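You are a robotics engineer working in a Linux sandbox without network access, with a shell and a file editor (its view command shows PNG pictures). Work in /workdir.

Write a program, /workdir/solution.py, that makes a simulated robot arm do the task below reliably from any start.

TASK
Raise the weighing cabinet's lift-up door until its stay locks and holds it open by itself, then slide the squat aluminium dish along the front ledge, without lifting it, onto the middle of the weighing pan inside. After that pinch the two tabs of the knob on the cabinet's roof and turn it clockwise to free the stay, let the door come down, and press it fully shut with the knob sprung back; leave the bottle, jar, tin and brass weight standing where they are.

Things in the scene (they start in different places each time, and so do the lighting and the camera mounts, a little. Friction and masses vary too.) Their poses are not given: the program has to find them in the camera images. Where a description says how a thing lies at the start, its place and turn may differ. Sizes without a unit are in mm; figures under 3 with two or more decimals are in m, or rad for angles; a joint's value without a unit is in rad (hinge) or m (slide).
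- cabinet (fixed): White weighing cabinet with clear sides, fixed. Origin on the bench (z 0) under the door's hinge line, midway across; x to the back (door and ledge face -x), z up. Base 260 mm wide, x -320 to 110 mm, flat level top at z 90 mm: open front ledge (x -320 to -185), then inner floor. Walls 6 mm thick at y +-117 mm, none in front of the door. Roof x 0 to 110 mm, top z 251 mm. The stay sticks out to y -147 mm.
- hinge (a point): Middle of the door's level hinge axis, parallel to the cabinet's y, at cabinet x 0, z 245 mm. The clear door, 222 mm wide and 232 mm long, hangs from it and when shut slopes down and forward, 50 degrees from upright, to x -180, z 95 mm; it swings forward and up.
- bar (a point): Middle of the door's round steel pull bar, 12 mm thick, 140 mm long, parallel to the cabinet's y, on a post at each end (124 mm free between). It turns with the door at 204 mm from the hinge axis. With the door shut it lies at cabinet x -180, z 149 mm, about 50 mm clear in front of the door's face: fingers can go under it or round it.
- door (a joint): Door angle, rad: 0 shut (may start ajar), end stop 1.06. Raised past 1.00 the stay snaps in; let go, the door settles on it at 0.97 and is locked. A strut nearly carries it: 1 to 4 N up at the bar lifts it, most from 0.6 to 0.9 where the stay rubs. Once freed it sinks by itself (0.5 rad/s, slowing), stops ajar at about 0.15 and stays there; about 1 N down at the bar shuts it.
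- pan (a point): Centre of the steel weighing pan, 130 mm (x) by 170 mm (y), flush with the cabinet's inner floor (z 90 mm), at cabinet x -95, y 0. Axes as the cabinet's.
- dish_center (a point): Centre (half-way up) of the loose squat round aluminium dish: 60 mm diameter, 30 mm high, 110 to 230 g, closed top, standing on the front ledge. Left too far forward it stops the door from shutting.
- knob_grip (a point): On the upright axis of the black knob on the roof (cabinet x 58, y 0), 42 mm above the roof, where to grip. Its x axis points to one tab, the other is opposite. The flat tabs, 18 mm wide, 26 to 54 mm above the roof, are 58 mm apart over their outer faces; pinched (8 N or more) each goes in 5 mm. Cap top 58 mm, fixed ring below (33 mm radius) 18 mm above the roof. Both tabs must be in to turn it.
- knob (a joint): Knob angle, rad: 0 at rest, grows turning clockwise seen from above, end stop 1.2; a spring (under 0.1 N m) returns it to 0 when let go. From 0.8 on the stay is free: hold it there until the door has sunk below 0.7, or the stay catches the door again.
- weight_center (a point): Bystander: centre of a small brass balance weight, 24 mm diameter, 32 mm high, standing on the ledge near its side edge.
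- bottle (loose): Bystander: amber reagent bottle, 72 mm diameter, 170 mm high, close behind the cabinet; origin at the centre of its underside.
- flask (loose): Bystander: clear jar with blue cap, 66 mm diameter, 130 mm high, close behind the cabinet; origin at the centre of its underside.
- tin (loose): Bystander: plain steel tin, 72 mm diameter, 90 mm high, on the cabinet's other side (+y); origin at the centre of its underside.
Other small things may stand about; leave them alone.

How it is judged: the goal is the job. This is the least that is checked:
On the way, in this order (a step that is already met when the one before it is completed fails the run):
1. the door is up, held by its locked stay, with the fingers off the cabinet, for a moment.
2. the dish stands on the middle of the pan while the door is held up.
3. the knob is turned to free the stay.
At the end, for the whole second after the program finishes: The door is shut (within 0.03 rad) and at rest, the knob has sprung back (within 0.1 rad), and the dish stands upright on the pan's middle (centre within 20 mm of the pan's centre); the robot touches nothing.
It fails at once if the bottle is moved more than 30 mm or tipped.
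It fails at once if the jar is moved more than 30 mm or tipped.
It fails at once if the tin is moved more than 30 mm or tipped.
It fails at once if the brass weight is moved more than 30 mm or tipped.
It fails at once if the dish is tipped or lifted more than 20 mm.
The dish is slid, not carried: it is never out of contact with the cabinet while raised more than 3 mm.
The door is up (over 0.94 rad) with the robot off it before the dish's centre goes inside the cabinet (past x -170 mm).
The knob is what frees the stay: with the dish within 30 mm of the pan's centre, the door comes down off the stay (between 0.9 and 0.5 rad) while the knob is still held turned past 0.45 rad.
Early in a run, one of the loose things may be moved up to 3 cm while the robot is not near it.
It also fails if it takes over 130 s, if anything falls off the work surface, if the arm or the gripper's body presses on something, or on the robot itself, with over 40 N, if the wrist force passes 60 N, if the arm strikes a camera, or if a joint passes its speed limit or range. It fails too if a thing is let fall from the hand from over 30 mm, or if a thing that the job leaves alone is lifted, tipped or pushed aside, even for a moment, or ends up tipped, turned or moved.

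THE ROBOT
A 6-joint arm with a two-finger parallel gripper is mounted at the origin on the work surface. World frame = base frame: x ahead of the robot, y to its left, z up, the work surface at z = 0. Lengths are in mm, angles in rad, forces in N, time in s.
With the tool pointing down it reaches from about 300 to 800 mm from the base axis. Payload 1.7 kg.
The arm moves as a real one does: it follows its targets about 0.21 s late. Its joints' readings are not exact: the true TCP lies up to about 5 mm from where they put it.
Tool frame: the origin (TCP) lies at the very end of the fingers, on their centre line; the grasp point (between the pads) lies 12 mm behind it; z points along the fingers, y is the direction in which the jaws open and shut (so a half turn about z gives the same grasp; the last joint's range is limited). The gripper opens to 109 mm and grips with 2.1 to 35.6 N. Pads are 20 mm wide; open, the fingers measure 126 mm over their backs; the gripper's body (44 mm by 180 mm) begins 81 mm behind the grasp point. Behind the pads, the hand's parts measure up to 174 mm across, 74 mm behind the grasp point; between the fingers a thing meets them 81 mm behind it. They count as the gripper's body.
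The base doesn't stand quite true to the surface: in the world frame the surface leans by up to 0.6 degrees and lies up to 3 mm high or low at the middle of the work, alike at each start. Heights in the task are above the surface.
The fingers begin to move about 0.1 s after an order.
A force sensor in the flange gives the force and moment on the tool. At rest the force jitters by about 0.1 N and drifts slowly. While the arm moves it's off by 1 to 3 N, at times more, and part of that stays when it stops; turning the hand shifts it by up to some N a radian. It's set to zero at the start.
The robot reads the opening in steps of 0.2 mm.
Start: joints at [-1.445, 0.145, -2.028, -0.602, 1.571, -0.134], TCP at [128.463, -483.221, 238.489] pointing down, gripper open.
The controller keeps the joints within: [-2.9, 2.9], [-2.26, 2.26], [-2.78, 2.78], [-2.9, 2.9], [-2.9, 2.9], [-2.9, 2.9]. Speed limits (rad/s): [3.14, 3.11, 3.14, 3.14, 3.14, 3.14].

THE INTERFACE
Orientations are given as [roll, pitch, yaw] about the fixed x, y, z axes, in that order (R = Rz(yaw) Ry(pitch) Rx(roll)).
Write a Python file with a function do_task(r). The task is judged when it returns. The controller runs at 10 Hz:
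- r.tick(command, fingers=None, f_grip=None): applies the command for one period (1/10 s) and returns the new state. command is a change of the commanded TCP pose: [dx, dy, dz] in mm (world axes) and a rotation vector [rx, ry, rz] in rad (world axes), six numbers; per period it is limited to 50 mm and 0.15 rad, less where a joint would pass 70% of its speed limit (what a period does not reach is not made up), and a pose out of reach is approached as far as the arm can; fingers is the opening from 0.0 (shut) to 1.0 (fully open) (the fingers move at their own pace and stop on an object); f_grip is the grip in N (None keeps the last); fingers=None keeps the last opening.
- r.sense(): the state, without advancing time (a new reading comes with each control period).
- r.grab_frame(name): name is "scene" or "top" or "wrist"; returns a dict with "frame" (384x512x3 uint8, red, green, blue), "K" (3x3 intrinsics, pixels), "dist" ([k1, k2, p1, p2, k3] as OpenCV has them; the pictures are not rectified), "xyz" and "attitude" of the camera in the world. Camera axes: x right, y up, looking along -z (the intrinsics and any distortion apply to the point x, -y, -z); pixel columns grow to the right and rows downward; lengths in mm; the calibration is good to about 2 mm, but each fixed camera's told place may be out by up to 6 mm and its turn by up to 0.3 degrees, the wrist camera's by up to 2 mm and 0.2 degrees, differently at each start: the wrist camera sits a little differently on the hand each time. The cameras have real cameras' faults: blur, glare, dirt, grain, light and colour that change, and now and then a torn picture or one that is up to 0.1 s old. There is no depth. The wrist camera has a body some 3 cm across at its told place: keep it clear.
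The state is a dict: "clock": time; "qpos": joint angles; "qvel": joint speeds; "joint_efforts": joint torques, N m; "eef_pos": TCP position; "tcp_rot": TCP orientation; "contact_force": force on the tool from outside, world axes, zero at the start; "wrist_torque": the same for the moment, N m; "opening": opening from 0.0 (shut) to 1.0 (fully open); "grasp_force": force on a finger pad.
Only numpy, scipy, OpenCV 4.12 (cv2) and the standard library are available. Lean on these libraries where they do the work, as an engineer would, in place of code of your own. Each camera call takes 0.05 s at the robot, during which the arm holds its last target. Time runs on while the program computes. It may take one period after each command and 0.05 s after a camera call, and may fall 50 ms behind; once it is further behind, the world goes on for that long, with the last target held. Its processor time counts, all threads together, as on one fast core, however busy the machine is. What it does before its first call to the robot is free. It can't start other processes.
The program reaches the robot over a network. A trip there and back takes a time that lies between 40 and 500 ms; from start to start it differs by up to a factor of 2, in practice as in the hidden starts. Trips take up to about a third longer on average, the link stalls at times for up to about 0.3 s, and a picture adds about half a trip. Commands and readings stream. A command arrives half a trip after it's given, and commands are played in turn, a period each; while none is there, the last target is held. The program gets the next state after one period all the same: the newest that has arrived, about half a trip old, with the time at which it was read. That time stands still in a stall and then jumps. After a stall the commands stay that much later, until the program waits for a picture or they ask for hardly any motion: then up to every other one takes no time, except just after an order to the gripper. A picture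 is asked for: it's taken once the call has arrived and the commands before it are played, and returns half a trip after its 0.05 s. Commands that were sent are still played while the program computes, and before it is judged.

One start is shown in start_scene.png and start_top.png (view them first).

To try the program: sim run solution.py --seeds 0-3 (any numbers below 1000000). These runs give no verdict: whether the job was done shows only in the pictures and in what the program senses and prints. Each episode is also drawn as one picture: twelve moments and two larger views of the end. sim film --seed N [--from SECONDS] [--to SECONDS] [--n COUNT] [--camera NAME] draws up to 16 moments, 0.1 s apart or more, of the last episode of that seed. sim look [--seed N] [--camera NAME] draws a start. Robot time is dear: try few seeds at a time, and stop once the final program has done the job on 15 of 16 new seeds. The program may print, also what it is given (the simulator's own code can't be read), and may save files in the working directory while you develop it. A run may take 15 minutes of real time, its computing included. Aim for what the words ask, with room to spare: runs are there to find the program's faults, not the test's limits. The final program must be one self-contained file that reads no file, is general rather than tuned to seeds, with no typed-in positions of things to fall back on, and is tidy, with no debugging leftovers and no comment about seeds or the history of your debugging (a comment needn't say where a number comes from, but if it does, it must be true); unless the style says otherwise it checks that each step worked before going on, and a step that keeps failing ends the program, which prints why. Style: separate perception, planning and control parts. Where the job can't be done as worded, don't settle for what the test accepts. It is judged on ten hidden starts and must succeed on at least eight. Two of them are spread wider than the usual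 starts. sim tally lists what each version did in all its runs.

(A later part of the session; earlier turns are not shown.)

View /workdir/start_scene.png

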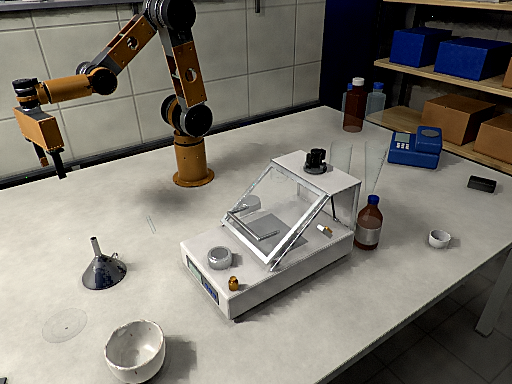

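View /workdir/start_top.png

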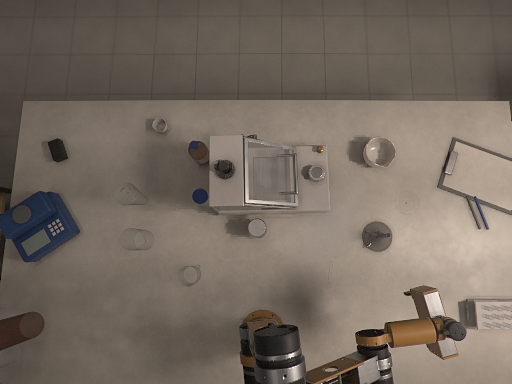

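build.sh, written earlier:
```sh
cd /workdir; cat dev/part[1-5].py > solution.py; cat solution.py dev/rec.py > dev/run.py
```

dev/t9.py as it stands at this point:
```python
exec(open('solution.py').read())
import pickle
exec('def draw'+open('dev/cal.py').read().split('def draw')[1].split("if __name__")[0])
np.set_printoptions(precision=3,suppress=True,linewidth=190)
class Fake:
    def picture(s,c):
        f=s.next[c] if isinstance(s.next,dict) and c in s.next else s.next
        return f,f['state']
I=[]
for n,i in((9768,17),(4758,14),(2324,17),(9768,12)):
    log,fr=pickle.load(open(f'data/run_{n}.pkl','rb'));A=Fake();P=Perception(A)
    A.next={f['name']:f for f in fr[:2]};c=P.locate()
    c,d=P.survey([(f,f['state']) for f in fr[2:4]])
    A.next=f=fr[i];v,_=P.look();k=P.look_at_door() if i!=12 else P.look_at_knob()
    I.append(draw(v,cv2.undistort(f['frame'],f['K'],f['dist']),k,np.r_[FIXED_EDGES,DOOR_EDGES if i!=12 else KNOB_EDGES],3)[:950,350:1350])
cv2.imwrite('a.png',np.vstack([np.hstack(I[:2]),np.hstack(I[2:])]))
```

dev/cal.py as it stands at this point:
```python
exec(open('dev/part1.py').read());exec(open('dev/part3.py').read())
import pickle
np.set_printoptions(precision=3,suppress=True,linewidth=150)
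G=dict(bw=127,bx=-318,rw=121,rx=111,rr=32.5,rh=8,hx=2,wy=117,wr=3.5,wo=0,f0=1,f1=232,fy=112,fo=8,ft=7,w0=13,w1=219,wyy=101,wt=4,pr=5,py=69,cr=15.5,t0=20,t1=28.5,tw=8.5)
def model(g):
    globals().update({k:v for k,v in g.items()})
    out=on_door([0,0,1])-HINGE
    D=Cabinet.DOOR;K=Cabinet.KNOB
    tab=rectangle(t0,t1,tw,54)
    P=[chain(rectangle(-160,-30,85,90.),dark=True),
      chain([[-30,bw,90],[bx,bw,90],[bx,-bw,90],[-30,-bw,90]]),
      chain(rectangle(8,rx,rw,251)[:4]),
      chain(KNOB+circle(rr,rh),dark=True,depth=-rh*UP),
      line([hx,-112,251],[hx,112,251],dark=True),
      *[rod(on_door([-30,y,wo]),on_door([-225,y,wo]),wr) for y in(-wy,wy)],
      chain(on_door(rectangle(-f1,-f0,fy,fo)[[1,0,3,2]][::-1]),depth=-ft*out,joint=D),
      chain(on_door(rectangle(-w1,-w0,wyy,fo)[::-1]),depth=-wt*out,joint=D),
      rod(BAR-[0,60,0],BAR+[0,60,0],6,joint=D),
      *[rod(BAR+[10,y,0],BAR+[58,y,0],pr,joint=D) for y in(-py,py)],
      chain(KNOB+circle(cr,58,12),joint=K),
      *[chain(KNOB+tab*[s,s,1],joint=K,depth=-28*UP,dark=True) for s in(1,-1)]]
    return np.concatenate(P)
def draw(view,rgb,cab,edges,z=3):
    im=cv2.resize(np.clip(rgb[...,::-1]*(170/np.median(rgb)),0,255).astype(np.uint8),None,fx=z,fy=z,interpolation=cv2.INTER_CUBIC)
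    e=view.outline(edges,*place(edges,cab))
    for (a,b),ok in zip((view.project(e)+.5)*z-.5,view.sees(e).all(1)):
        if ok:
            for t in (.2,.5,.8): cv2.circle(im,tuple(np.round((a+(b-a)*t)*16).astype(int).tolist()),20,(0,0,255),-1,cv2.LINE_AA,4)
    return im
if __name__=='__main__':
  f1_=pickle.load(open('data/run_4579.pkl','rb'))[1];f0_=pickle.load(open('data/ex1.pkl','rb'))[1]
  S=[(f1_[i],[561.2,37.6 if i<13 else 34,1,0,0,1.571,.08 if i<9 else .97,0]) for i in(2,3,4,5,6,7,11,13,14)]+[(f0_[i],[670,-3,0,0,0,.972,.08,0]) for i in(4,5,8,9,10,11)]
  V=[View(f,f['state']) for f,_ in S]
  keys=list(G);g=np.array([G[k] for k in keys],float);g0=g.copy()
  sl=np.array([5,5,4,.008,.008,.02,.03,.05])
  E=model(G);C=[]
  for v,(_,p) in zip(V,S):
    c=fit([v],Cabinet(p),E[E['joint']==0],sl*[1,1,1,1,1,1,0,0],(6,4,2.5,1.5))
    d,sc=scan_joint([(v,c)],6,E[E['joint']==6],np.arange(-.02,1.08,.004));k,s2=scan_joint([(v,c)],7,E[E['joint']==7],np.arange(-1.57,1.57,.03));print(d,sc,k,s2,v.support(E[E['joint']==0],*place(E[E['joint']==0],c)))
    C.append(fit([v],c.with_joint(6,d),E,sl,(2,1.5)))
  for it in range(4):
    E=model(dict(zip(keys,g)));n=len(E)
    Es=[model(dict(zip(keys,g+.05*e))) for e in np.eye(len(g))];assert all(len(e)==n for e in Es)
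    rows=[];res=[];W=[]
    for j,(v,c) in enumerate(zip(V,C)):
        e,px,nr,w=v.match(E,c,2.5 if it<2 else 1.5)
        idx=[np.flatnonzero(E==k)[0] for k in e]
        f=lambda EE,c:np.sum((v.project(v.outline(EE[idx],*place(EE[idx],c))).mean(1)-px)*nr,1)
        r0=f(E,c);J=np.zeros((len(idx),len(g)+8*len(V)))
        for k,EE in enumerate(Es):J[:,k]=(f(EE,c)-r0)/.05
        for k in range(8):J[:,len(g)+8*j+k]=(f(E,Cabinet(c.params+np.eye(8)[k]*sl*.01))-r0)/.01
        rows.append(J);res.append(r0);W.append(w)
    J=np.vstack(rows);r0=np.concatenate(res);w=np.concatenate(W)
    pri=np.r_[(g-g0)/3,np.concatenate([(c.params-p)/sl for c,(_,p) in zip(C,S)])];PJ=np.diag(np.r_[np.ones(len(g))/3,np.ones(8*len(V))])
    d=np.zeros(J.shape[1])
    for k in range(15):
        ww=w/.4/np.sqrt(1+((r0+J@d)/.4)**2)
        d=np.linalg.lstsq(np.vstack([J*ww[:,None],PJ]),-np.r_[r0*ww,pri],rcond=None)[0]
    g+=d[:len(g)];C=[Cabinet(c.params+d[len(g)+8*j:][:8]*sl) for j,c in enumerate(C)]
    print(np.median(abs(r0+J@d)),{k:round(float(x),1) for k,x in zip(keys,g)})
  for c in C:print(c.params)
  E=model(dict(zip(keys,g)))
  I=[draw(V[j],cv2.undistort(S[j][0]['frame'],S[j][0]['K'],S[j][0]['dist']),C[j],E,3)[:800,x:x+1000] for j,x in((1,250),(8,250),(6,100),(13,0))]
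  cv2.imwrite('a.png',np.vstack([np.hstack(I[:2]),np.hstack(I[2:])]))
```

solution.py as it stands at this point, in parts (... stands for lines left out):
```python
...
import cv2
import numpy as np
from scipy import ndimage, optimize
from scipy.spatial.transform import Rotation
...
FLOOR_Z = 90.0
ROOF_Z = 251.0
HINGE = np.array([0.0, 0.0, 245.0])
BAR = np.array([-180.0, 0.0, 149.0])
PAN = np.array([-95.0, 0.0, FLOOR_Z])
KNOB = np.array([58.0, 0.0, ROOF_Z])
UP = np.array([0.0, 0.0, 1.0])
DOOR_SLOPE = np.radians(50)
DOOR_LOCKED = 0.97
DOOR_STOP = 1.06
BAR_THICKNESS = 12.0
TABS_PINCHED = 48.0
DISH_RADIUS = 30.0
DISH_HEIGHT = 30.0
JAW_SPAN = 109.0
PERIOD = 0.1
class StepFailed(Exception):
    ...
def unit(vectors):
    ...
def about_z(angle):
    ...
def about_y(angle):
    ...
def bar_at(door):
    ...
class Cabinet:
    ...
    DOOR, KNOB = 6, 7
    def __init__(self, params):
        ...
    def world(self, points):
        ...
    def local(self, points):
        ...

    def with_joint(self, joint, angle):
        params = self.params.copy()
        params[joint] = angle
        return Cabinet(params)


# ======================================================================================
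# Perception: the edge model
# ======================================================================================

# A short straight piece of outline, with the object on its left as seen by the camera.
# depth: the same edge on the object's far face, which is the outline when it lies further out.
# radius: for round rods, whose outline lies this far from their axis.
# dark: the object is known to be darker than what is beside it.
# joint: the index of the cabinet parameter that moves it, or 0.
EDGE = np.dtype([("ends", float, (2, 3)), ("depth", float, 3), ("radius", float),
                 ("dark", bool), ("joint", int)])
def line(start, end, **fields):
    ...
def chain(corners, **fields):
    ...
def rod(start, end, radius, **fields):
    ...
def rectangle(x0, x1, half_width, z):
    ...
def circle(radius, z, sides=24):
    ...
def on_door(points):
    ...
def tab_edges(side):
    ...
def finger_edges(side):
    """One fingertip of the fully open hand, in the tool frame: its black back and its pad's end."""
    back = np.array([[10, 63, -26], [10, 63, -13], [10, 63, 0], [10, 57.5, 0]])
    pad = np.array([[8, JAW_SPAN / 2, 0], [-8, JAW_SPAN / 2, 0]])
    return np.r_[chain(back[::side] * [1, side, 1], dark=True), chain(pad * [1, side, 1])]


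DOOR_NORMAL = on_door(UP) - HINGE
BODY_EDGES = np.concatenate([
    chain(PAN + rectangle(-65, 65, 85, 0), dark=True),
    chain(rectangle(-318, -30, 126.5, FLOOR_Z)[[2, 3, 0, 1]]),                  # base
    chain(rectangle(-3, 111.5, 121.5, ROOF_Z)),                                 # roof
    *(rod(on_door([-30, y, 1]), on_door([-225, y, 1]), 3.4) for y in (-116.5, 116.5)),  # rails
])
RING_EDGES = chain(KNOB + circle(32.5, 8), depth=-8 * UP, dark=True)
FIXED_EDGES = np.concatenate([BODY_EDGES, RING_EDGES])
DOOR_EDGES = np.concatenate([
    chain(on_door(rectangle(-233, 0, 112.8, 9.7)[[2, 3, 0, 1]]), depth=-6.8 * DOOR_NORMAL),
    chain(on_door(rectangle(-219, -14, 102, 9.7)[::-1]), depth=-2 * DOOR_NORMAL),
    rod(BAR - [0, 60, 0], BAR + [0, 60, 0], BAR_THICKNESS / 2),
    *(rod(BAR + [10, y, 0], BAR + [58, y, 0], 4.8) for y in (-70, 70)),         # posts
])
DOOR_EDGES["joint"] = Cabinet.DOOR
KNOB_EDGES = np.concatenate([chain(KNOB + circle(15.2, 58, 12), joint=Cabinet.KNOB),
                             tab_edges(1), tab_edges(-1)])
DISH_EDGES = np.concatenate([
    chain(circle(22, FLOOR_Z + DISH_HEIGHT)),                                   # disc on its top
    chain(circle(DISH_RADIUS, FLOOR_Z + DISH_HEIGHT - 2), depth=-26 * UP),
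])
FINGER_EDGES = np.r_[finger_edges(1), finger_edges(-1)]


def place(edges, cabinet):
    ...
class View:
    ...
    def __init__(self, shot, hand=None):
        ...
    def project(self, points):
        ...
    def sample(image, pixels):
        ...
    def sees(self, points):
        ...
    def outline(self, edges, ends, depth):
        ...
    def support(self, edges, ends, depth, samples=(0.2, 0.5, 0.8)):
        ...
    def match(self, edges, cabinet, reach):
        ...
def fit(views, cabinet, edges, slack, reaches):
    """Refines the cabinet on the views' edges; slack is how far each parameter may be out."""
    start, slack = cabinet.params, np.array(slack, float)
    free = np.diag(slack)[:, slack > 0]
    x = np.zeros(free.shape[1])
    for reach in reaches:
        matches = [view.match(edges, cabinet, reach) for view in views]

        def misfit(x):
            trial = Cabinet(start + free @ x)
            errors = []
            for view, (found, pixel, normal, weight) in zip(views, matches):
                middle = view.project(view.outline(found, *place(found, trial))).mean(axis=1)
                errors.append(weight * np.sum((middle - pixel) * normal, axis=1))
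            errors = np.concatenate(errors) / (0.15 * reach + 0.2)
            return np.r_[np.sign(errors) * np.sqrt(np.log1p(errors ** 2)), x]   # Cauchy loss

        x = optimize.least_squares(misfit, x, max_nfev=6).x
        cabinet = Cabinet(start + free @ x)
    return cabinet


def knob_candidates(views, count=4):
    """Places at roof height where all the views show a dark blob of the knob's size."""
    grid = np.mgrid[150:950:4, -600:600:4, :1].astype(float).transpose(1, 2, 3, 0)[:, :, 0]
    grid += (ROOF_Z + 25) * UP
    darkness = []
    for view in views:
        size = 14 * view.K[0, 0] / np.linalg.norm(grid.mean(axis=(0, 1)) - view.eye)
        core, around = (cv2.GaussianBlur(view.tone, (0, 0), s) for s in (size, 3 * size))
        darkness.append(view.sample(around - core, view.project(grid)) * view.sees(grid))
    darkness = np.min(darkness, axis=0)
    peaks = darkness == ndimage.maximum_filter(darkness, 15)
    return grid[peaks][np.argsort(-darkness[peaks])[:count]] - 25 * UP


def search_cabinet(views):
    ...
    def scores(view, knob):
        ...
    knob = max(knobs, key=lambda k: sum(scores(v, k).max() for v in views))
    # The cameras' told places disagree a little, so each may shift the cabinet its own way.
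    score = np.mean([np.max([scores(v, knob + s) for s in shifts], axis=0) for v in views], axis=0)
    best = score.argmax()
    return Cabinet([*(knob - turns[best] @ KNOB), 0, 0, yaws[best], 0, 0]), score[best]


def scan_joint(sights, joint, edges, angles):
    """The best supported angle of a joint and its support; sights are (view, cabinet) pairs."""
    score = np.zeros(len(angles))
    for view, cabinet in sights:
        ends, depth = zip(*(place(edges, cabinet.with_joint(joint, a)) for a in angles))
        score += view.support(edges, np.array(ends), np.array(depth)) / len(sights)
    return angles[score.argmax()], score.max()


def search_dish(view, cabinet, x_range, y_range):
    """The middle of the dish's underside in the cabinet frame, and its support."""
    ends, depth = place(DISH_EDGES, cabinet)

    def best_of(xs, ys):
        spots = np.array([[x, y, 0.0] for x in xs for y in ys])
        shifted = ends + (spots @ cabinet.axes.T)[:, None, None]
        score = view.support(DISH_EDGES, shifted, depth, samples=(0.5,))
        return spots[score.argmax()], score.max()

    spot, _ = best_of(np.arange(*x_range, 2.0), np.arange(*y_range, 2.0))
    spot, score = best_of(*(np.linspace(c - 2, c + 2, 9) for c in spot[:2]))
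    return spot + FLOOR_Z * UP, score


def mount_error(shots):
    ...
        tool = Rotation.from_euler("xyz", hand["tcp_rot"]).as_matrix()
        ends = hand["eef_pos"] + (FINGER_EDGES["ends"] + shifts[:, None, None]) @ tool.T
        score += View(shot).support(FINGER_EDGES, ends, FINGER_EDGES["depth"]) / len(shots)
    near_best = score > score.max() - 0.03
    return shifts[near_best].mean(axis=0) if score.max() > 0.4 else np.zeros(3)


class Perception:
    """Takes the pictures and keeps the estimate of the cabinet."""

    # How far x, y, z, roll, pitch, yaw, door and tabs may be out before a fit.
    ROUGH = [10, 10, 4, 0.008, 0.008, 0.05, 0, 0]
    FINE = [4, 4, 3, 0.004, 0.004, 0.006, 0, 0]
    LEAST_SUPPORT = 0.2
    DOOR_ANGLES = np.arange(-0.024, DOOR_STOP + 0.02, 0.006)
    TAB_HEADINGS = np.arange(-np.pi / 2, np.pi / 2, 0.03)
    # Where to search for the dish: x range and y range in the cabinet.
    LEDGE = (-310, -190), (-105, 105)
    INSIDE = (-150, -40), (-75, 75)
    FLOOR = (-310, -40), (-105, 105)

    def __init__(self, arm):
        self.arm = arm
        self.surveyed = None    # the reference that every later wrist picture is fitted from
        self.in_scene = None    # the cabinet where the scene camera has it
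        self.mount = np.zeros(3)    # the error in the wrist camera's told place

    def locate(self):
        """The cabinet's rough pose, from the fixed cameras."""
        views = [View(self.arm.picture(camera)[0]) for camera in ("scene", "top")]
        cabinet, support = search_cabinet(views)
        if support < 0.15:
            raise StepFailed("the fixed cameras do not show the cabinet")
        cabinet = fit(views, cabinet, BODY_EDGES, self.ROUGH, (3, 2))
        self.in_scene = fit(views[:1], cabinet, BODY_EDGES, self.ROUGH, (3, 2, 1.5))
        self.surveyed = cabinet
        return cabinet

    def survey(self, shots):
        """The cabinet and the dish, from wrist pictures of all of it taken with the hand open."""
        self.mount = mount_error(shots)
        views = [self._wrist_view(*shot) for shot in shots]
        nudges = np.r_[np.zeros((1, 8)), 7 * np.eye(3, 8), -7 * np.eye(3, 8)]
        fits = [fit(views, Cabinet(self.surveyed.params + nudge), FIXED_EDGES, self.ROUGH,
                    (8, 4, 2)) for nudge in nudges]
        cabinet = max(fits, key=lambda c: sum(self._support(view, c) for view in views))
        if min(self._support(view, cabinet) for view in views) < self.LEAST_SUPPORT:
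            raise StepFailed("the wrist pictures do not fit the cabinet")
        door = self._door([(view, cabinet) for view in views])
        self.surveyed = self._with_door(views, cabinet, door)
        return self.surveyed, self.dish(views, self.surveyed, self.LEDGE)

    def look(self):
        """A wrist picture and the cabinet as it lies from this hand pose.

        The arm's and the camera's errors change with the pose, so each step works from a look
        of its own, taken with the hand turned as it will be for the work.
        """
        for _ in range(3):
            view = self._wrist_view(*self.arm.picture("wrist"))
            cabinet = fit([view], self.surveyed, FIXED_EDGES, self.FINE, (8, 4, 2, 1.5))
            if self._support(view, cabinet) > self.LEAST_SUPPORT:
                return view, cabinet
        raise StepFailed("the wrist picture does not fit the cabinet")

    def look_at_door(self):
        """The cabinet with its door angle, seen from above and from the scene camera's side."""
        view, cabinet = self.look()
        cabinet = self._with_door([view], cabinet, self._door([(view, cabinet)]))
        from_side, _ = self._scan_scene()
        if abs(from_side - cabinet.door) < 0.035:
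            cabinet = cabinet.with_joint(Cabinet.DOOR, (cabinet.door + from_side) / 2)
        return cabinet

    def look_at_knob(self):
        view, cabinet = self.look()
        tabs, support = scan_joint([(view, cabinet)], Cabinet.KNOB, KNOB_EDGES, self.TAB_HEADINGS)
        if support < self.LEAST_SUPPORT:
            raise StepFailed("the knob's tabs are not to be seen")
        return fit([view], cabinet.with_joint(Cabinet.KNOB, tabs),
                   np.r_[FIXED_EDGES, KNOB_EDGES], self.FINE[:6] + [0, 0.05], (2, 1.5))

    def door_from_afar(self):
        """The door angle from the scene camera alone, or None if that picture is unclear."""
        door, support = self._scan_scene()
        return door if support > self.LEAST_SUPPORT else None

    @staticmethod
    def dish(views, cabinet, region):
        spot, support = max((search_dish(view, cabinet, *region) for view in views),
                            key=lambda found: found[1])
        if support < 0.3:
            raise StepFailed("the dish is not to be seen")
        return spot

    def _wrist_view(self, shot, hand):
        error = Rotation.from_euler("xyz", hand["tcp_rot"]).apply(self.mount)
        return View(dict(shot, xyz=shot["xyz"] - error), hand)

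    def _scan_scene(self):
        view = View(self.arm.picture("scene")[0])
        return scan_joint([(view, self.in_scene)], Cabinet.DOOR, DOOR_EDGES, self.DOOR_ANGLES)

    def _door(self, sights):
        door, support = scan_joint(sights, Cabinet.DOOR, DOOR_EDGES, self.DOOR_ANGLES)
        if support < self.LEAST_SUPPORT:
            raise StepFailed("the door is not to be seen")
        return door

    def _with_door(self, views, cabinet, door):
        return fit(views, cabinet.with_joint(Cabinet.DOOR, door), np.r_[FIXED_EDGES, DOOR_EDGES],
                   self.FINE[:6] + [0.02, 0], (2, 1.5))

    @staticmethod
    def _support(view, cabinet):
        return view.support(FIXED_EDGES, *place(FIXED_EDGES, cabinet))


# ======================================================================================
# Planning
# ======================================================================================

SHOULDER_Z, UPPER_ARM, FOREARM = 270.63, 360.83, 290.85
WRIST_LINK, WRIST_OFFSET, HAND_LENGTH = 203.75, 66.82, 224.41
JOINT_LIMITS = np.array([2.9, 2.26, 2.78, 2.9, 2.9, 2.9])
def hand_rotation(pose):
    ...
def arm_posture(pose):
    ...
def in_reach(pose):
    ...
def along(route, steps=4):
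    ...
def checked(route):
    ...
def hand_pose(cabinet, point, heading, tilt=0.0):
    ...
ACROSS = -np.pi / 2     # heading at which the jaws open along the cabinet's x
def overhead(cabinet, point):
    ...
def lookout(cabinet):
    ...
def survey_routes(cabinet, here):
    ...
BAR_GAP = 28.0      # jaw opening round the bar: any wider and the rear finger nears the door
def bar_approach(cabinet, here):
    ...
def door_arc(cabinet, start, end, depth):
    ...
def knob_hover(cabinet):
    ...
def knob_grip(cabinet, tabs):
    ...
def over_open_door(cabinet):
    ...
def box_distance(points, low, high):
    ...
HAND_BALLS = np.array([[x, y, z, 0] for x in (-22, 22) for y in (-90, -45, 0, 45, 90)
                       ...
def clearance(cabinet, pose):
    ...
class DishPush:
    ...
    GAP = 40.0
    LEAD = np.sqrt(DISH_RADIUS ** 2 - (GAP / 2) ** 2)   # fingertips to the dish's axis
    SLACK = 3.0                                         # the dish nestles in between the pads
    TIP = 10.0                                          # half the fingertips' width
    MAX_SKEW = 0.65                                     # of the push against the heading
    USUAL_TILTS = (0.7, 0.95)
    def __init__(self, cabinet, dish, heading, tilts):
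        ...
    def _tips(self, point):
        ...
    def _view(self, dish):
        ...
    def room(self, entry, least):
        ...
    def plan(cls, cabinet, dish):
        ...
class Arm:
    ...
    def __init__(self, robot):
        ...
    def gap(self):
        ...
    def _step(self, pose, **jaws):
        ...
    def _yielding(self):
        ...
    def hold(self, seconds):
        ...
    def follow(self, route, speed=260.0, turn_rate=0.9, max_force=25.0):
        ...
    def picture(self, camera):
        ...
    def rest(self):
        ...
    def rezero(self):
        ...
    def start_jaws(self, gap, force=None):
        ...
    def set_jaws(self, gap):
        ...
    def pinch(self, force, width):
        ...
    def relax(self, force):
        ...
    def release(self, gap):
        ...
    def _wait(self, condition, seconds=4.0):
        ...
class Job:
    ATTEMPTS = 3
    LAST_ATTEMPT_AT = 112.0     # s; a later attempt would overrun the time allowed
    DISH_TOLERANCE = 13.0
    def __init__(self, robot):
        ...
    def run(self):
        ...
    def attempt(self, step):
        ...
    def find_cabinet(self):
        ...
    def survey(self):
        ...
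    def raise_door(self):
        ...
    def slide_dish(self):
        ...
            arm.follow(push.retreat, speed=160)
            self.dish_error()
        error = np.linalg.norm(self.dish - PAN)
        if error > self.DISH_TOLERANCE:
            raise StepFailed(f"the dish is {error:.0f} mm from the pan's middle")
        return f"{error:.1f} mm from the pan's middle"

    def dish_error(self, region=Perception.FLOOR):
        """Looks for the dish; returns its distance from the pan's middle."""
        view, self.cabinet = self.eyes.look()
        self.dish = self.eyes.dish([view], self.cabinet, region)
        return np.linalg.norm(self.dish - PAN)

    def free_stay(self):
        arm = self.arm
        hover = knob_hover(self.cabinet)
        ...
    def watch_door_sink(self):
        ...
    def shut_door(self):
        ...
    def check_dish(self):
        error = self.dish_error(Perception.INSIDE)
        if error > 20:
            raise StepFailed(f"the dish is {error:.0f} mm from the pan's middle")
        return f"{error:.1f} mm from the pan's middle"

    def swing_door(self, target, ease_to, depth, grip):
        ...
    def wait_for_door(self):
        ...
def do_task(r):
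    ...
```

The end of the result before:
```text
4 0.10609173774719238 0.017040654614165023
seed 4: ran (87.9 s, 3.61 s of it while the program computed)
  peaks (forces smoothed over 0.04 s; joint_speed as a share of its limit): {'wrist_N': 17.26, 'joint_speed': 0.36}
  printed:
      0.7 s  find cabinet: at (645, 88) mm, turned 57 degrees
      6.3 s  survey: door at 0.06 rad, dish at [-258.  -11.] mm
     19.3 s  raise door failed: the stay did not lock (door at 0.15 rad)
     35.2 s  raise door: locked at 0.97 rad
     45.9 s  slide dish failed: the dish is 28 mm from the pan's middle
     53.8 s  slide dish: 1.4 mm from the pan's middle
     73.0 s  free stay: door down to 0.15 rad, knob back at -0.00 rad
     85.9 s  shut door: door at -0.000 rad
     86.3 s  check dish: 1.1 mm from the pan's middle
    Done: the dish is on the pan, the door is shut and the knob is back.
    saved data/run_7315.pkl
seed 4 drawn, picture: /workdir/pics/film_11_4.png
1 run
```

```bash
cd /workdir; sim run solution.py --seeds 101-106
```

```text
seed 101: ran (66.34 s, 2.67 s of it while the program computed)
  peaks (forces smoothed over 0.04 s; joint_speed as a share of its limit): {'wrist_N': 23.52, 'joint_speed': 0.35}
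  printed:
      0.7 s  find cabinet: at (638, 142) mm, turned 77 degrees
      6.5 s  survey: door at 0.10 rad, dish at [-268.   53.] mm
     20.6 s  raise door: locked at 0.97 rad
     32.2 s  slide dish: 1.1 mm from the pan's middle
     51.5 s  free stay: door down to 0.14 rad, knob back at 0.02 rad
     64.4 s  shut door: door at -0.004 rad
     64.8 s  check dish: 2.5 mm from the pan's middle
    Done: the dish is on the pan, the door is shut and the knob is back.
seed 102: ran (40.02 s, 2.16 s of it while the program computed)
  peaks (forces smoothed over 0.04 s; joint_speed as a share of its limit): {'wrist_N': 23.91, 'joint_speed': 0.38}
  printed:
      0.8 s  find cabinet: at (600, 175) mm, turned 66 degrees
      6.8 s  survey: door at 0.07 rad, dish at [-253.   50.] mm
     21.5 s  raise door: locked at 1.00 rad
     32.8 s  slide dish: 1.0 mm from the pan's middle
     37.5 s  free stay failed: the knob's tabs are not to be seen
     38.0 s  free stay failed: the knob's tabs are not to be seen
     38.5 s  free stay failed: the knob's tabs are not to be seen
    Stopping: could not free stay.
seed 103: ran (69.57 s, 2.73 s of it while the program computed)
  peaks (forces smoothed over 0.04 s; joint_speed as a share of its limit): {'wrist_N': 27.01, 'joint_speed': 0.34}
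  printed:
      1.0 s  find cabinet: at (500, -96) mm, turned 87 degrees
      6.4 s  survey: door at 0.03 rad, dish at [-275.   -2.] mm
     22.0 s  raise door: locked at 0.99 rad
     34.0 s  slide dish: 1.5 mm from the pan's middle
     51.8 s  free stay: door down to 0.10 rad, knob back at 0.07 rad
     67.3 s  shut door: door at -0.002 rad
     67.9 s  check dish: 0.5 mm from the pan's middle
    Done: the dish is on the pan, the door is shut and the knob is back.
seed 104: ran (70.57 s, 2.71 s of it while the program computed)
  peaks (forces smoothed over 0.04 s; joint_speed as a share of its limit): {'wrist_N': 22.3, 'joint_speed': 0.38}
  printed:
      0.9 s  find cabinet: at (622, 134) mm, turned 59 degrees
      7.0 s  survey: door at 0.12 rad, dish at [-252.   23.] mm
     21.6 s  raise door: locked at 0.96 rad
     33.2 s  slide dish: 0.0 mm from the pan's middle
     53.2 s  free stay: door down to 0.11 rad, knob back at 0.01 rad
     68.4 s  shut door: door at -0.002 rad
     68.9 s  check dish: 2.1 mm from the pan's middle
    Done: the dish is on the pan, the door is shut and the knob is back.
seed 105: ran (64.97 s, 2.53 s of it while the program computed)
  peaks (forces smoothed over 0.04 s; joint_speed as a share of its limit): {'wrist_N': 17.21, 'joint_speed': 0.35}
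  printed:
      0.6 s  find cabinet: at (594, 101) mm, turned 73 degrees
      6.1 s  survey: door at 0.04 rad, dish at [-268.   48.] mm
     20.4 s  raise door: locked at 0.98 rad
     31.7 s  slide dish: 1.0 mm from the pan's middle
     50.5 s  free stay: door down to 0.17 rad, knob back at 0.00 rad
     63.1 s  shut door: door at 0.013 rad
     63.4 s  check dish: 1.6 mm from the pan's middle
    Done: the dish is on the pan, the door is shut and the knob is back.
seed 106: ran (67.37 s, 2.54 s of it while the program computed)
  peaks (forces smoothed over 0.04 s; joint_speed as a share of its limit): {'wrist_N': 24.33, 'joint_speed': 0.35}
  printed:
      0.8 s  find cabinet: at (628, 76) mm, turned 72 degrees
      6.5 s  survey: door at 0.01 rad, dish at [-249.   39.] mm
     21.2 s  raise door: locked at 0.98 rad
     32.6 s  slide dish: 0.0 mm from the pan's middle
     52.1 s  free stay: door down to 0.14 rad, knob back at 0.01 rad
     65.3 s  shut door: door at -0.004 rad
     65.8 s  check dish: 1.8 mm from the pan's middle
    Done: the dish is on the pan, the door is shut and the knob is back.
seed 101 drawn, picture: /workdir/pics/film_17_101.png
seed 102 drawn, picture: /workdir/pics/film_17_102.png
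seed 103 drawn, picture: /workdir/pics/film_17_103.png
seed 104 drawn, picture: /workdir/pics/film_17_104.png
seed 105 drawn, picture: /workdir/pics/film_17_105.png
seed 106 drawn, picture: /workdir/pics/film_17_106.png
6 run
```

```bash
cd /workdir; sim run dev/run.py --seeds 102 | tee out.txt; f=$(grep -o 'data/run_[0-9]*.pkl' out.txt); python3 dev/replay.py $f
cat > dev/t11.py <<'E'
exec(open('solution.py').read())
import pickle,sys
exec('def draw'+open('dev/cal.py').read().split('def draw')[1].split("if __name__")[0])
class Fake:
    def picture(s,c):
        f=s.next[c] if c in s.next else s.next
        return f,f['state']
log,fr=pickle.load(open(sys.argv[1],'rb'));A=Fake();P=Perception(A)
A.next={f['name']:f for f in fr[:2]};c=P.locate()
c,d=P.survey([(f,f['state']) for f in fr[2:4]])
A.next=f=fr[9];v,k=P.look()
print(k.params-c.params,[round(float(v.support(KNOB_EDGES,*place(KNOB_EDGES,k.with_joint(7,a)))),2) for a in np.arange(-.5,.5,.1)])
u=cv2.undistort(f['frame'],f['K'],f['dist'])
cv2.imwrite('a.png',np.hstack([draw(v,u,k,np.r_[FIXED_EDGES,KNOB_EDGES],3)[:950,450:1400],cv2.resize(u[...,::-1],None,fx=3,fy=3)[:950,450:1400]]))
E
python3 dev/t11.py $f
```

View /workdir/a.png

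```text
seed 102: ran (40.14 s, 2.36 s of it while the program computed)
  peaks (forces smoothed over 0.04 s; joint_speed as a share of its limit): {'wrist_N': 24.85, 'joint_speed': 0.37}
  printed:
      0.8 s  find cabinet: at (600, 175) mm, turned 66 degrees
      6.8 s  survey: door at 0.08 rad, dish at [-253.   50.] mm
     21.4 s  raise door: locked at 0.99 rad
     32.7 s  slide dish: 2.5 mm from the pan's middle
     37.5 s  free stay failed: the knob's tabs are not to be seen
     38.1 s  free stay failed: the knob's tabs are not to be seen
     38.6 s  free stay failed: the knob's tabs are not to be seen
    Stopping: could not free stay.
    saved data/run_1385.pkl
seed 102 drawn, picture: /workdir/pics/film_18_102.png
1 run
data/run_1385.pkl mount [ 0.721 -0.5    0.   ] scene door 0.108 [600.689 182.073   3.92   -0.004  -0.025   1.146   0.075   0.   ] [-253.    49.5   90. ]
   2 5s at [-34.  47. 389.] fit 0.56 door 0.096 0.58 -> 0.093 [ 0.176 -1.353 -4.145 -0.007  0.022  0.003]
   3 7s at [-179.   36.  367.] fit 0.59 door 0.084 0.73 -> 0.088 [-0.438 -0.871 -3.813 -0.001  0.01   0.001]
   5 21s at [-181.   -0.  399.] fit 0.60 door 1.020 0.53 -> 1.000 [ 0.023 -1.438 -5.161 -0.006  0.018  0.001]
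   6 scene (np.float64(0.9899999999999998), np.float64(0.7075099021198056))
   7 25s at [-325.   56.  170.] fit 0.65 dish (array([-246.5,   48.5,   90. ]), np.float64(0.6654867935509111)) [-0.878  0.093 -3.403 -0.     0.001  0.003  0.     0.   ]
   8 33s at [-323.   56.  167.] fit 0.64 dish (array([-97.5,   0.5,  90. ]), np.float64(0.5675109040572828)) [ 1.124  4.371 -3.486 -0.004  0.002  0.005  0.     0.   ]
   9 the knob's tabs are not to be seen
   10 the knob's tabs are not to be seen
   11 the knob's tabs are not to be seen
[-1.68062168e-01  2.93329016e+00  4.42483464e+00  2.22185011e-03
  6.00844443e-03 -3.69677398e-03  0.00000000e+00  0.00000000e+00] [0.03, 0.05, 0.08, 0.18, 0.16, -0.02, 0.04, 0.07, 0.05, 0.02]
```

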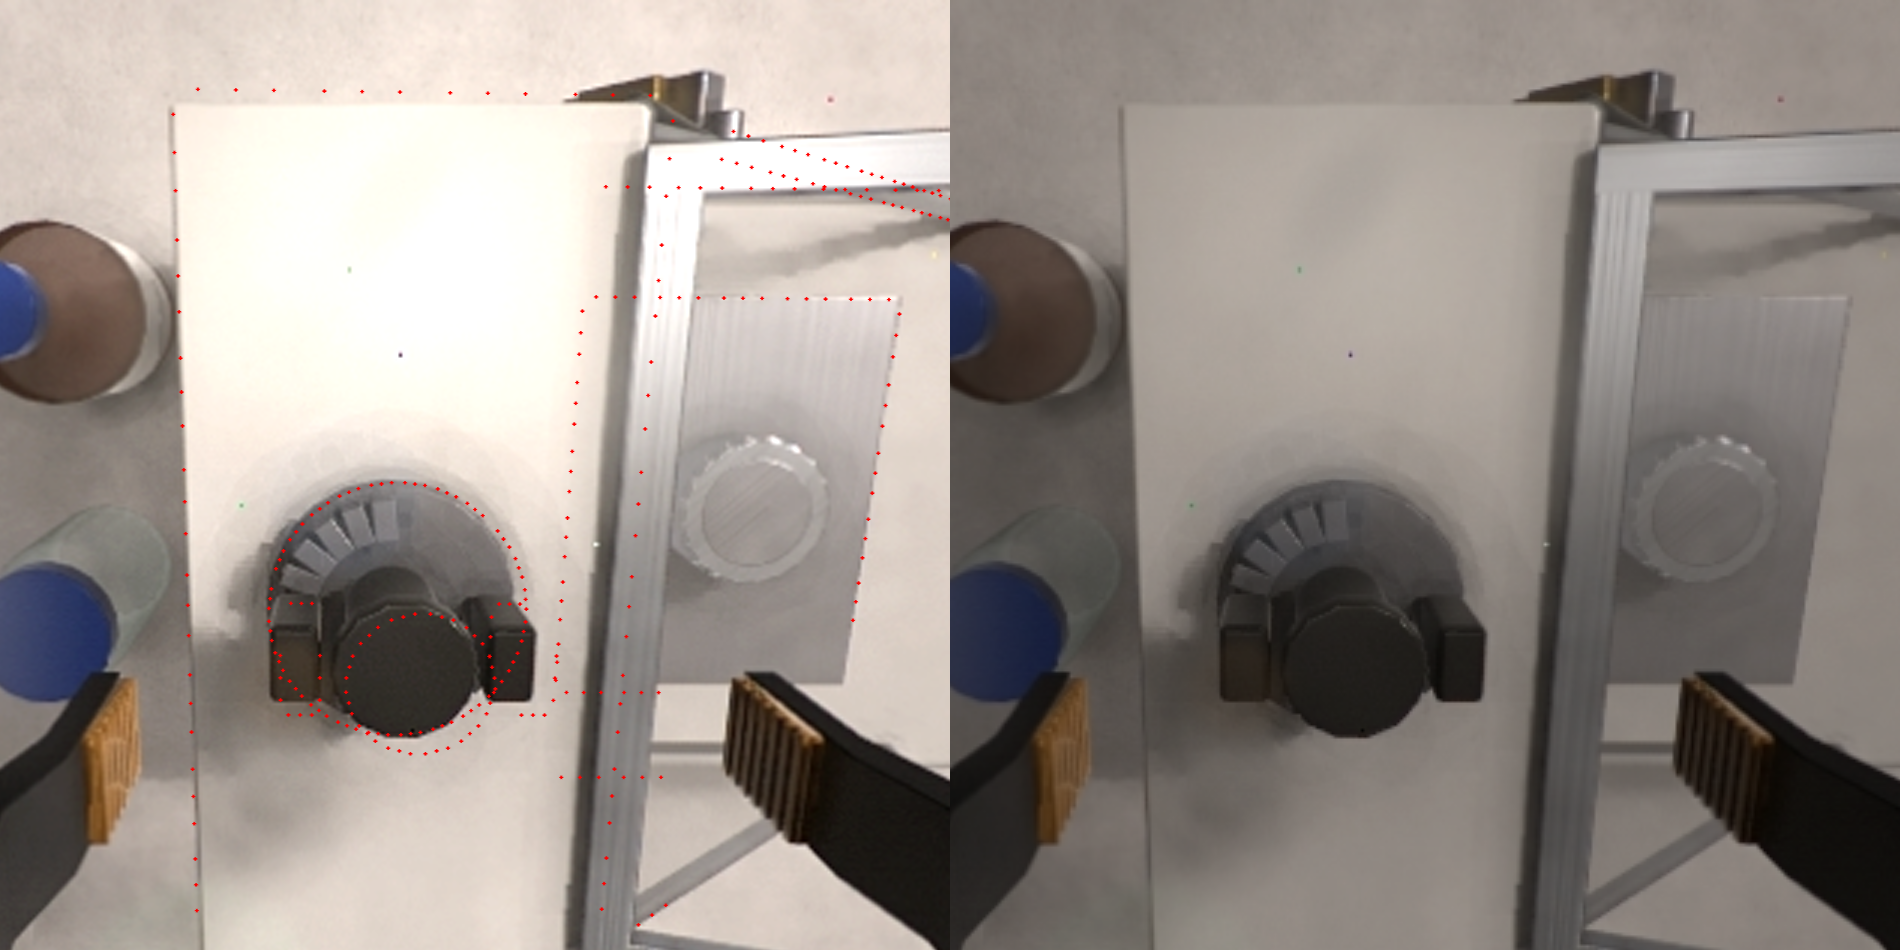

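```bash
cd /workdir; cp solution.py dev/v1.py; python3 - <<'E'
def sub(f,a,b):
    s=open(f).read();assert a in s,a;open(f,'w').write(s.replace(a,b))
p='dev/part2.py'
s=open(p).read()
a=s.index('BODY_EDGES =');b=s.index('DOOR_EDGES = ')
s=s[:a]+'''PAN_EDGES = chain(PAN + rectangle(-65, 65, 85, 0), dark=True)
ROOF = rectangle(-3, 111.5, 121.5, ROOF_Z)
RAIL_EDGES = np.concatenate([rod(on_door([-30, y, 1]), on_door([-225, y, 1]), 3.4)
                             for y in (-116.5, 116.5)])
BASE_EDGES = chain(rectangle(-318, -30, 126.5, FLOOR_Z)[[2, 3, 0, 1]])
ROUND_KNOB_EDGES = np.r_[chain(KNOB + circle(32.5, 8), depth=-8 * UP, dark=True),
                         chain(KNOB + circle(15.5, 58, 12))]
# What the fixed cameras, the wrist camera above and the wrist camera at the ledge can rely on.
FAR_EDGES = np.r_[PAN_EDGES, chain(ROOF), RAIL_EDGES, BASE_EDGES]
ABOVE_EDGES = np.r_[PAN_EDGES, chain(ROOF[:4]), ROUND_KNOB_EDGES]
FRONT_EDGES = np.r_[PAN_EDGES, RAIL_EDGES]
'''+s[b:]
a=s.index('KNOB_EDGES = np.concatenate([chain');b=s.index('DISH_EDGES')
s=s[:a]+'TAB_EDGES = np.r_[tab_edges(1), tab_edges(-1)]\n'+s[b:]
open(p,'w').write(s)

p='dev/part3.py'
s=open(p).read()
s=s.replace('BODY_EDGES','FAR_EDGES')
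s=s.replace('''

# ======================================================================================
# Perception: pictures''','''

def unhidden(edges, cabinet, eye):
    """The edges that the roof does not hide from a camera."""
    middles, eye = cabinet.local(place(edges, cabinet)[0].mean(axis=1)), cabinet.local(eye)
    at_roof = eye + (middles - eye) * (ROOF_Z - eye[2]) / (middles[:, 2:] - eye[2])
    under_roof = np.all((at_roof > ROOF[0] - [12, 0, 1]) & (at_roof < ROOF[2] + UP), axis=1)
    return edges[~under_roof | (middles[:, 2] > ROOF_Z - 30)]


# ======================================================================================
# Perception: pictures''')
a=s.index('def fit(');b=s.index('        def misfit')
s=s[:a]+'''def fit(views, cabinet, edges, expected, slack, reaches):
    """Refines the cabinet on the views' edges, which are sought within ever fewer pixels.

    slack is how far each parameter is likely to lie from its expected value; 0 holds it.
    """
    slack = np.array(slack, float)
    free = np.diag(slack)[:, slack > 0]
    start = np.where(slack > 0, expected.params, cabinet.params)
    x = (cabinet.params - start)[slack > 0] / slack[slack > 0]
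    for reach in reaches:
        matches = [view.match(unhidden(edges, cabinet, view.eye), cabinet, reach) for view in views]

'''+s[b:]
s=s.replace('''def knob_candidates''','''def support_for(views, cabinet, edges):
    """How well the least convincing view bears the cabinet out."""
    scores = []
    for view in views:
        visible = unhidden(edges, cabinet, view.eye)
        scores.append(view.support(visible, *place(visible, cabinet)))
    return np.mean(scores)


def best_fit(views, cabinet, edges, expected, slack, spread):
    """Fits from several starts, as parallel edges invite false matches: (cabinet, support)."""
    nudges = spread * np.r_[np.zeros((1, 8)), np.eye(3, 8), -np.eye(3, 8)]
    fits = [fit(views, Cabinet(cabinet.params + nudge), edges, expected, slack,
                (spread + 1, 3, 1.5)) for nudge in nudges]
    return max(((c, support_for(views, c, edges)) for c in fits), key=lambda found: found[1])


def knob_candidates''').replace("the least convincing view bears","the views bear")
a=s.index('class Perception');
s=s[:a]+'''class Perception:
    """Takes the pictures and keeps the estimate of the cabinet."""

    # How far x, y, z, roll, pitch, yaw, door and tabs may be out: at first, and once surveyed.
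    ROUGH = [10, 10, 4, 0.006, 0.006, 0.05, 0.03, 0.05]
    FINE = [3, 3, 3, 0.004, 0.004, 0.006, 0.03, 0.05]
    LEAST_SUPPORT = 0.25
    DOOR_ANGLES = np.arange(-0.024, DOOR_STOP + 0.02, 0.006)
    TAB_HEADINGS = np.arange(-np.pi / 2, np.pi / 2, 0.03)
    # Where to search for the dish: x range and y range in the cabinet.
    LEDGE = (-310, -190), (-105, 105)
    INSIDE = (-150, -40), (-75, 75)
    FLOOR = (-310, -40), (-105, 105)

    def __init__(self, arm):
        self.arm = arm
        self.reference = None       # the pose that later pictures are expected to show
        self.in_scene = None        # the cabinet where the scene camera has it
        self.mount = np.zeros(3)    # the error in the wrist camera's told place

    def locate(self):
        """The cabinet's rough pose, from the fixed cameras."""
        views = [View(self.arm.picture(camera)[0]) for camera in ("scene", "top")]
        upright, support = search_cabinet(views)
        if support < 0.15:
            raise StepFailed("the fixed cameras do not show the cabinet")
        cabinet = fit(views, upright, FAR_EDGES, upright, self.ROUGH, (3, 2))
        self.in_scene = fit(views[:1], cabinet, FAR_EDGES, upright, self.ROUGH, (3, 2, 1.5))
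        self.reference = Cabinet(cabinet.params * [1, 1, 0, 0, 0, 1, 0, 0])
        return self.reference

    def survey(self, shots):
        """The cabinet and the dish, from wrist pictures of all of it taken with the hand open."""
        self.mount = mount_error(shots)
        views = [self._wrist_view(*shot) for shot in shots]
        cabinet = self._pose(views, ABOVE_EDGES, self.ROUGH, spread=7)
        cabinet = self._joint(views, cabinet, Cabinet.DOOR, self.ROUGH)
        dish = self.dish(views, cabinet, self.LEDGE)
        self.reference = cabinet
        return cabinet, dish

    def look_at_door(self):
        """The cabinet with its door angle, seen from above and from the scene camera's side."""
        views, cabinet = self._look(ABOVE_EDGES)
        cabinet = self._joint(views, cabinet, Cabinet.DOOR, self.FINE)
        from_side = self.door_from_afar()
        if from_side is not None and abs(from_side - cabinet.door) < 0.035:
            cabinet = cabinet.with_joint(Cabinet.DOOR, (cabinet.door + from_side) / 2)
        return cabinet

    def look_at_knob(self):
        views, cabinet = self._look(ABOVE_EDGES)
        return self._joint(views, cabinet, Cabinet.KNOB, self.FINE)

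    def look_at_dish(self, from_above=False):
        """The cabinet and the dish, seen from the ledge or through the shut door."""
        views, cabinet = self._look(ABOVE_EDGES if from_above else FRONT_EDGES)
        return cabinet, self.dish(views, cabinet, self.INSIDE if from_above else self.FLOOR)

    def door_from_afar(self):
        """The door angle from the scene camera alone, or None if that picture is unclear."""
        view = View(self.arm.picture("scene")[0])
        door, support = scan_joint([view], self.in_scene, Cabinet.DOOR, DOOR_EDGES,
                                   self.DOOR_ANGLES)
        return door if support > self.LEAST_SUPPORT else None

    @staticmethod
    def dish(views, cabinet, region):
        spot, support = max((search_dish(view, cabinet, *region) for view in views),
                            key=lambda found: found[1])
        if support < 0.3:
            raise StepFailed("the dish is not to be seen")
        return spot

    def _wrist_view(self, shot, hand):
        error = Rotation.from_euler("xyz", hand["tcp_rot"]).apply(self.mount)
        return View(dict(shot, xyz=shot["xyz"] - error), hand)

    def _look(self, edges):
        """A wrist picture and the cabinet as it lies from this hand pose.

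        The arm's and the camera's errors change with the pose, so each step works from a look
        of its own, taken with the hand turned as it will be for the work.
        """
        for retakes_left in (2, 1, 0):
            views = [self._wrist_view(*self.arm.picture("wrist"))]
            try:
                return views, self._pose(views, edges, self.FINE, spread=4)
            except StepFailed:
                if not retakes_left:
                    raise

    def _pose(self, views, edges, slack, spread):
        cabinet, support = best_fit(views, self.reference, edges, self.reference, slack, spread)
        if support < self.LEAST_SUPPORT:
            raise StepFailed("the wrist camera's picture does not fit the cabinet")
        return cabinet

    def _joint(self, views, cabinet, joint, slack):
        """Finds the door's or the knob's angle, then refines it together with the pose."""
        name, edges, angles = {Cabinet.DOOR: ("door", DOOR_EDGES, self.DOOR_ANGLES),
                               Cabinet.KNOB: ("knob", TAB_EDGES, self.TAB_HEADINGS)}[joint]
        angle, _ = scan_joint(views, cabinet, joint, edges, angles)
        cabinet, _ = best_fit(views, cabinet.with_joint(joint, angle), np.r_[ABOVE_EDGES, edges],
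                              self.reference.with_joint(joint, angle), slack, spread=2)
        if support_for(views, cabinet, edges) < self.LEAST_SUPPORT:
            raise StepFailed(f"the {name} is not to be seen")
        return cabinet

'''
a=s.index('def scan_joint');b=s.index('def search_dish')
s=s[:a]+'''def scan_joint(views, cabinet, joint, edges, angles):
    """The best supported angle of a joint, and its support."""
    ends, depth = map(np.array, zip(*(place(edges, cabinet.with_joint(joint, a)) for a in angles)))
    score = np.mean([view.support(edges, ends, depth) for view in views], axis=0)
    return angles[score.argmax()], score.max()


'''+s[b:]
open(p,'w').write(s)
p='dev/part5.py'
sub(p,'''    def dish_error(self, region=Perception.FLOOR):
        """Looks for the dish; returns its distance from the pan's middle."""
        view, self.cabinet = self.eyes.look()
        self.dish = self.eyes.dish([view], self.cabinet, region)''','''    def dish_error(self, from_above=False):
        """Looks for the dish; returns its distance from the pan's middle."""
        self.cabinet, self.dish = self.eyes.look_at_dish(from_above)''')
sub(p,"self.dish_error(Perception.INSIDE)","self.dish_error(from_above=True)")
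E
sh dev/build.sh
cat > dev/stress.py <<'E'
import sys,os
exec(open('solution.py').read())
exec(os.environ.get('X',''))
import pickle,glob,time
np.set_printoptions(precision=1,suppress=True,linewidth=250)
rng=np.random.default_rng(1)
class Fake:
    def picture(s,c):
        f=s.next[c] if c in s.next else s.next
        return f,f['state']
def deg(f,m):
    a=f['frame'].astype(np.float32)
    if m=='noise':a=cv2.GaussianBlur(a,(0,0),.8)*.8+rng.normal(0,4,a.shape)
    if m=='bright':a=a*235/np.median(a)
    return dict(f,frame=np.clip(a,0,255).astype(np.uint8))
m=sys.argv[1]
for n in sys.argv[2:]:
    log,fr0=pickle.load(open(n,'rb'))
    fr=[deg(f,m) if f['name']=='wrist' else f for f in fr0];A=Fake();P=Perception(A);o=[]
    A.next={f['name']:f for f in fr[:2]};c=P.locate();T=0
    if m!='none':P.reference=Cabinet(c.params+rng.uniform(-1,1,8)*[6,6,0,0,0,.025,0,0])
    t=time.time();c,d=P.survey([(f,f['state']) for f in fr[2:4]]);o+=[c.origin,c.params[3:5]*1e3,'%.3f'%c.door,d[:2],'%.1fs\n    '%(time.time()-t)]
    df=lambda k,p:str((c.local(k.world(p))-p).round(1)).replace(' ',',').replace(',,',',').replace('[,','[')
    for i,f in list(enumerate(fr))[4:]:
        try:
          A.next=f
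          if f['name']=='scene':continue
          p=c.local(f['state']['eef_pos']);tl=abs(f['state']['tcp_rot'][1]);t=time.time()
          if p[2]<260 and p[0]>-250 or (p[0]>0 and p[2]<300):continue
          if p[2]<260:
              k,d=P.look_at_dish();o.append(f"D{d[0]:.0f},{d[1]:.0f}{df(k,PAN)}")
          elif p[0]>0:k=P.look_at_knob();v=[P._wrist_view(f,f['state'])];o.append(f"K{k.tabs:.2f}{df(k,KNOB+40*UP)}{support_for(v,k,TAB_EDGES):.2f}/{support_for(v,k,ABOVE_EDGES):.2f}")
          else:
              v,k=P._look(ABOVE_EDGES);k=P._joint(v,k,6,P.FINE);o.append('d%.3f'%k.door+df(k,BAR))
          T=max(T,time.time()-t)
        except StepFailed as e:o.append(e)
    print(n[-8:-4],*o,'%.1fs'%T)
E
python3 dev/stress.py none data/run_{4758,1559,2324,9768,1630,1139,8579,7031,7315,1385}.pkl
```

```text
4758 [646.3 -69.4   2.2] [-9.6  2. ] 0.042 [-272.    72.5] 1.2s
     d0.975[0.1,-0.2,0.3] D-273,70[0.7,1.6,0.3] D-100,2[1.1,1.2,0.,] K-0.00[0.6,0.5,-0.1]0.53/0.50 K-0.00[0.6,0.5,-0.1]0.48/0.54 0.6s
1559 [671.2  -3.9   3.4] [-7.7 -1.7] 0.081 [-267.    12.5] 1.0s
     d0.976[0.1,-0.,,0.,] D-266,12[-0.1,1.7,-1.8] D-100,1[-0.8,2.,-1.3] K0.00[0.1,0.3,-1.3]0.51/0.52 K0.00[0.2,0.4,-1.2]0.46/0.53 K0.01[0.2,0.4,-1.3]0.55/0.50 0.6s
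2324 [653.2 -94.4   4.8] [-5.7 -1.7] 0.098 [-256.   40.] 1.0s
     d0.976[0.5,-0.3,-0.3] D-256,38[0.5,1.6,-1.6] D-98,2[0.5,1.6,-1.5] K0.00[1.,,0.1,-1.8]0.47/0.47 K-0.01[1.,,0.1,-1.8]0.50/0.51 0.5s
9768 [591.5 219.3   0.2] [-13.5  -0.4] 0.016 [-247.5  -21.5] 1.1s
     d0.976[0.,-0.1,-0.2] D-245,-22[-0.1,3.,,0.3] D-97,1[-0.2,3.,,0.5] K0.01[0.7,0.5,-0.4]0.52/0.52 K0.01[0.7,0.3,0.4]0.53/0.50 0.5s
1630 [687.2 -22.8   1.4] [-8.4  3.9] 0.086 [-276.    4.] 1.1s
     d0.961[0.5,0.1,-0.1] D-276,2[1.1,0.8,-0.4] D-96,0[1.2,0.8,-0.4] K-0.00[0.2,0.2,0.2]0.49/0.54 K-0.00[0.3,0.,0.8]0.46/0.60 d0.152[-0.1,0.3,-0.4] d0.005[-0.2,0.2,0.,] 0.6s
1139 [639.7 -11.1   4. ] [-7.5  1.6] 0.092 [-242.5   28. ] 1.1s
     d0.974[0.,-0.2,0.1] D-242,27[-0.9,1.9,-0.8] D-93,-0[-2.2,2.7,0.4] K-0.02[0.3,0.6,-0.7]0.44/0.53 K0.01[0.5,0.2,-1.4]0.47/0.50 d0.140[0.,,0.5,-0.,] d0.004[0.3,0.4,-1.,] 0.6s
8579 [621.7 110.6   2.8] [-9.4 -2.6] 0.114 [-250.5  -25. ] 1.0s
     d0.978[0.3,-0.4,-0.,] D-252,-26[-1.3,2.1,-0.1] D-96,0[-1.2,2.,-0.1] K0.01[0.6,0.8,-1.6]0.34/0.57 K-0.00[0.6,0.7,-1.5]0.33/0.57 d0.157[0.3,0.4,-1.,] d0.011[-0.1,0.4,0.,] 0.5s
7031 [550.5 149.6   1.9] [-4.1 -0.9] 0.085 [-258.   22.] 1.1s
     d0.973[0.2,-0.1,0.4] D-259,22[0.7,1.1,-1.8] D-96,2[0.3,1.2,-1.7] K-0.00[0.7,0.3,-1.,]0.48/0.49 K-0.00[0.6,0.2,-0.6]0.47/0.55 d0.152[0.2,0.1,-0.6] d0.151[0.1,0.1,-0.4] d0.003[0.2,0.2,-0.2] 0.6s
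7315 [651.7  90.    0.6] [-9.2 -1.6] 0.060 [-257.5  -10.5] 1.2s
     d0.138[-0.,,0.2,0.2] d0.140[0.,,0.,-0.1] d0.973[0.2,0.1,0.3] D-259,-12[1.1,1.4,-1.,] D-122,-0[0.9,1.4,-0.9] D-122,-0[0.9,1.3,-1.,] D-94,1[1.,,1.3,-1.1] K0.00[0.5,0.1,-1.1]0.52/0.59 K0.01[0.4,-0.1,-0.6]0.47/0.59 d0.140[0.,-0.,-0.2] d0.004[0.2,0.1,-0.6] d0.004[0.1,0.1,-0.4] 0.6s
1385 [600.1 179.8  -0.6] [-9.8  2. ] 0.089 [-253.    49.5] 1.2s
     d0.972[0.2,-0.3,-0.,] D-254,48[2.1,0.7,-0.9] D-98,1[2.,,0.7,-0.7] K0.01[0.8,0.,-0.,]0.57/0.49 K0.01[0.8,0.,-0.1]0.59/0.50 K0.01[0.8,0.,-0.1]0.58/0.49 0.6s
```

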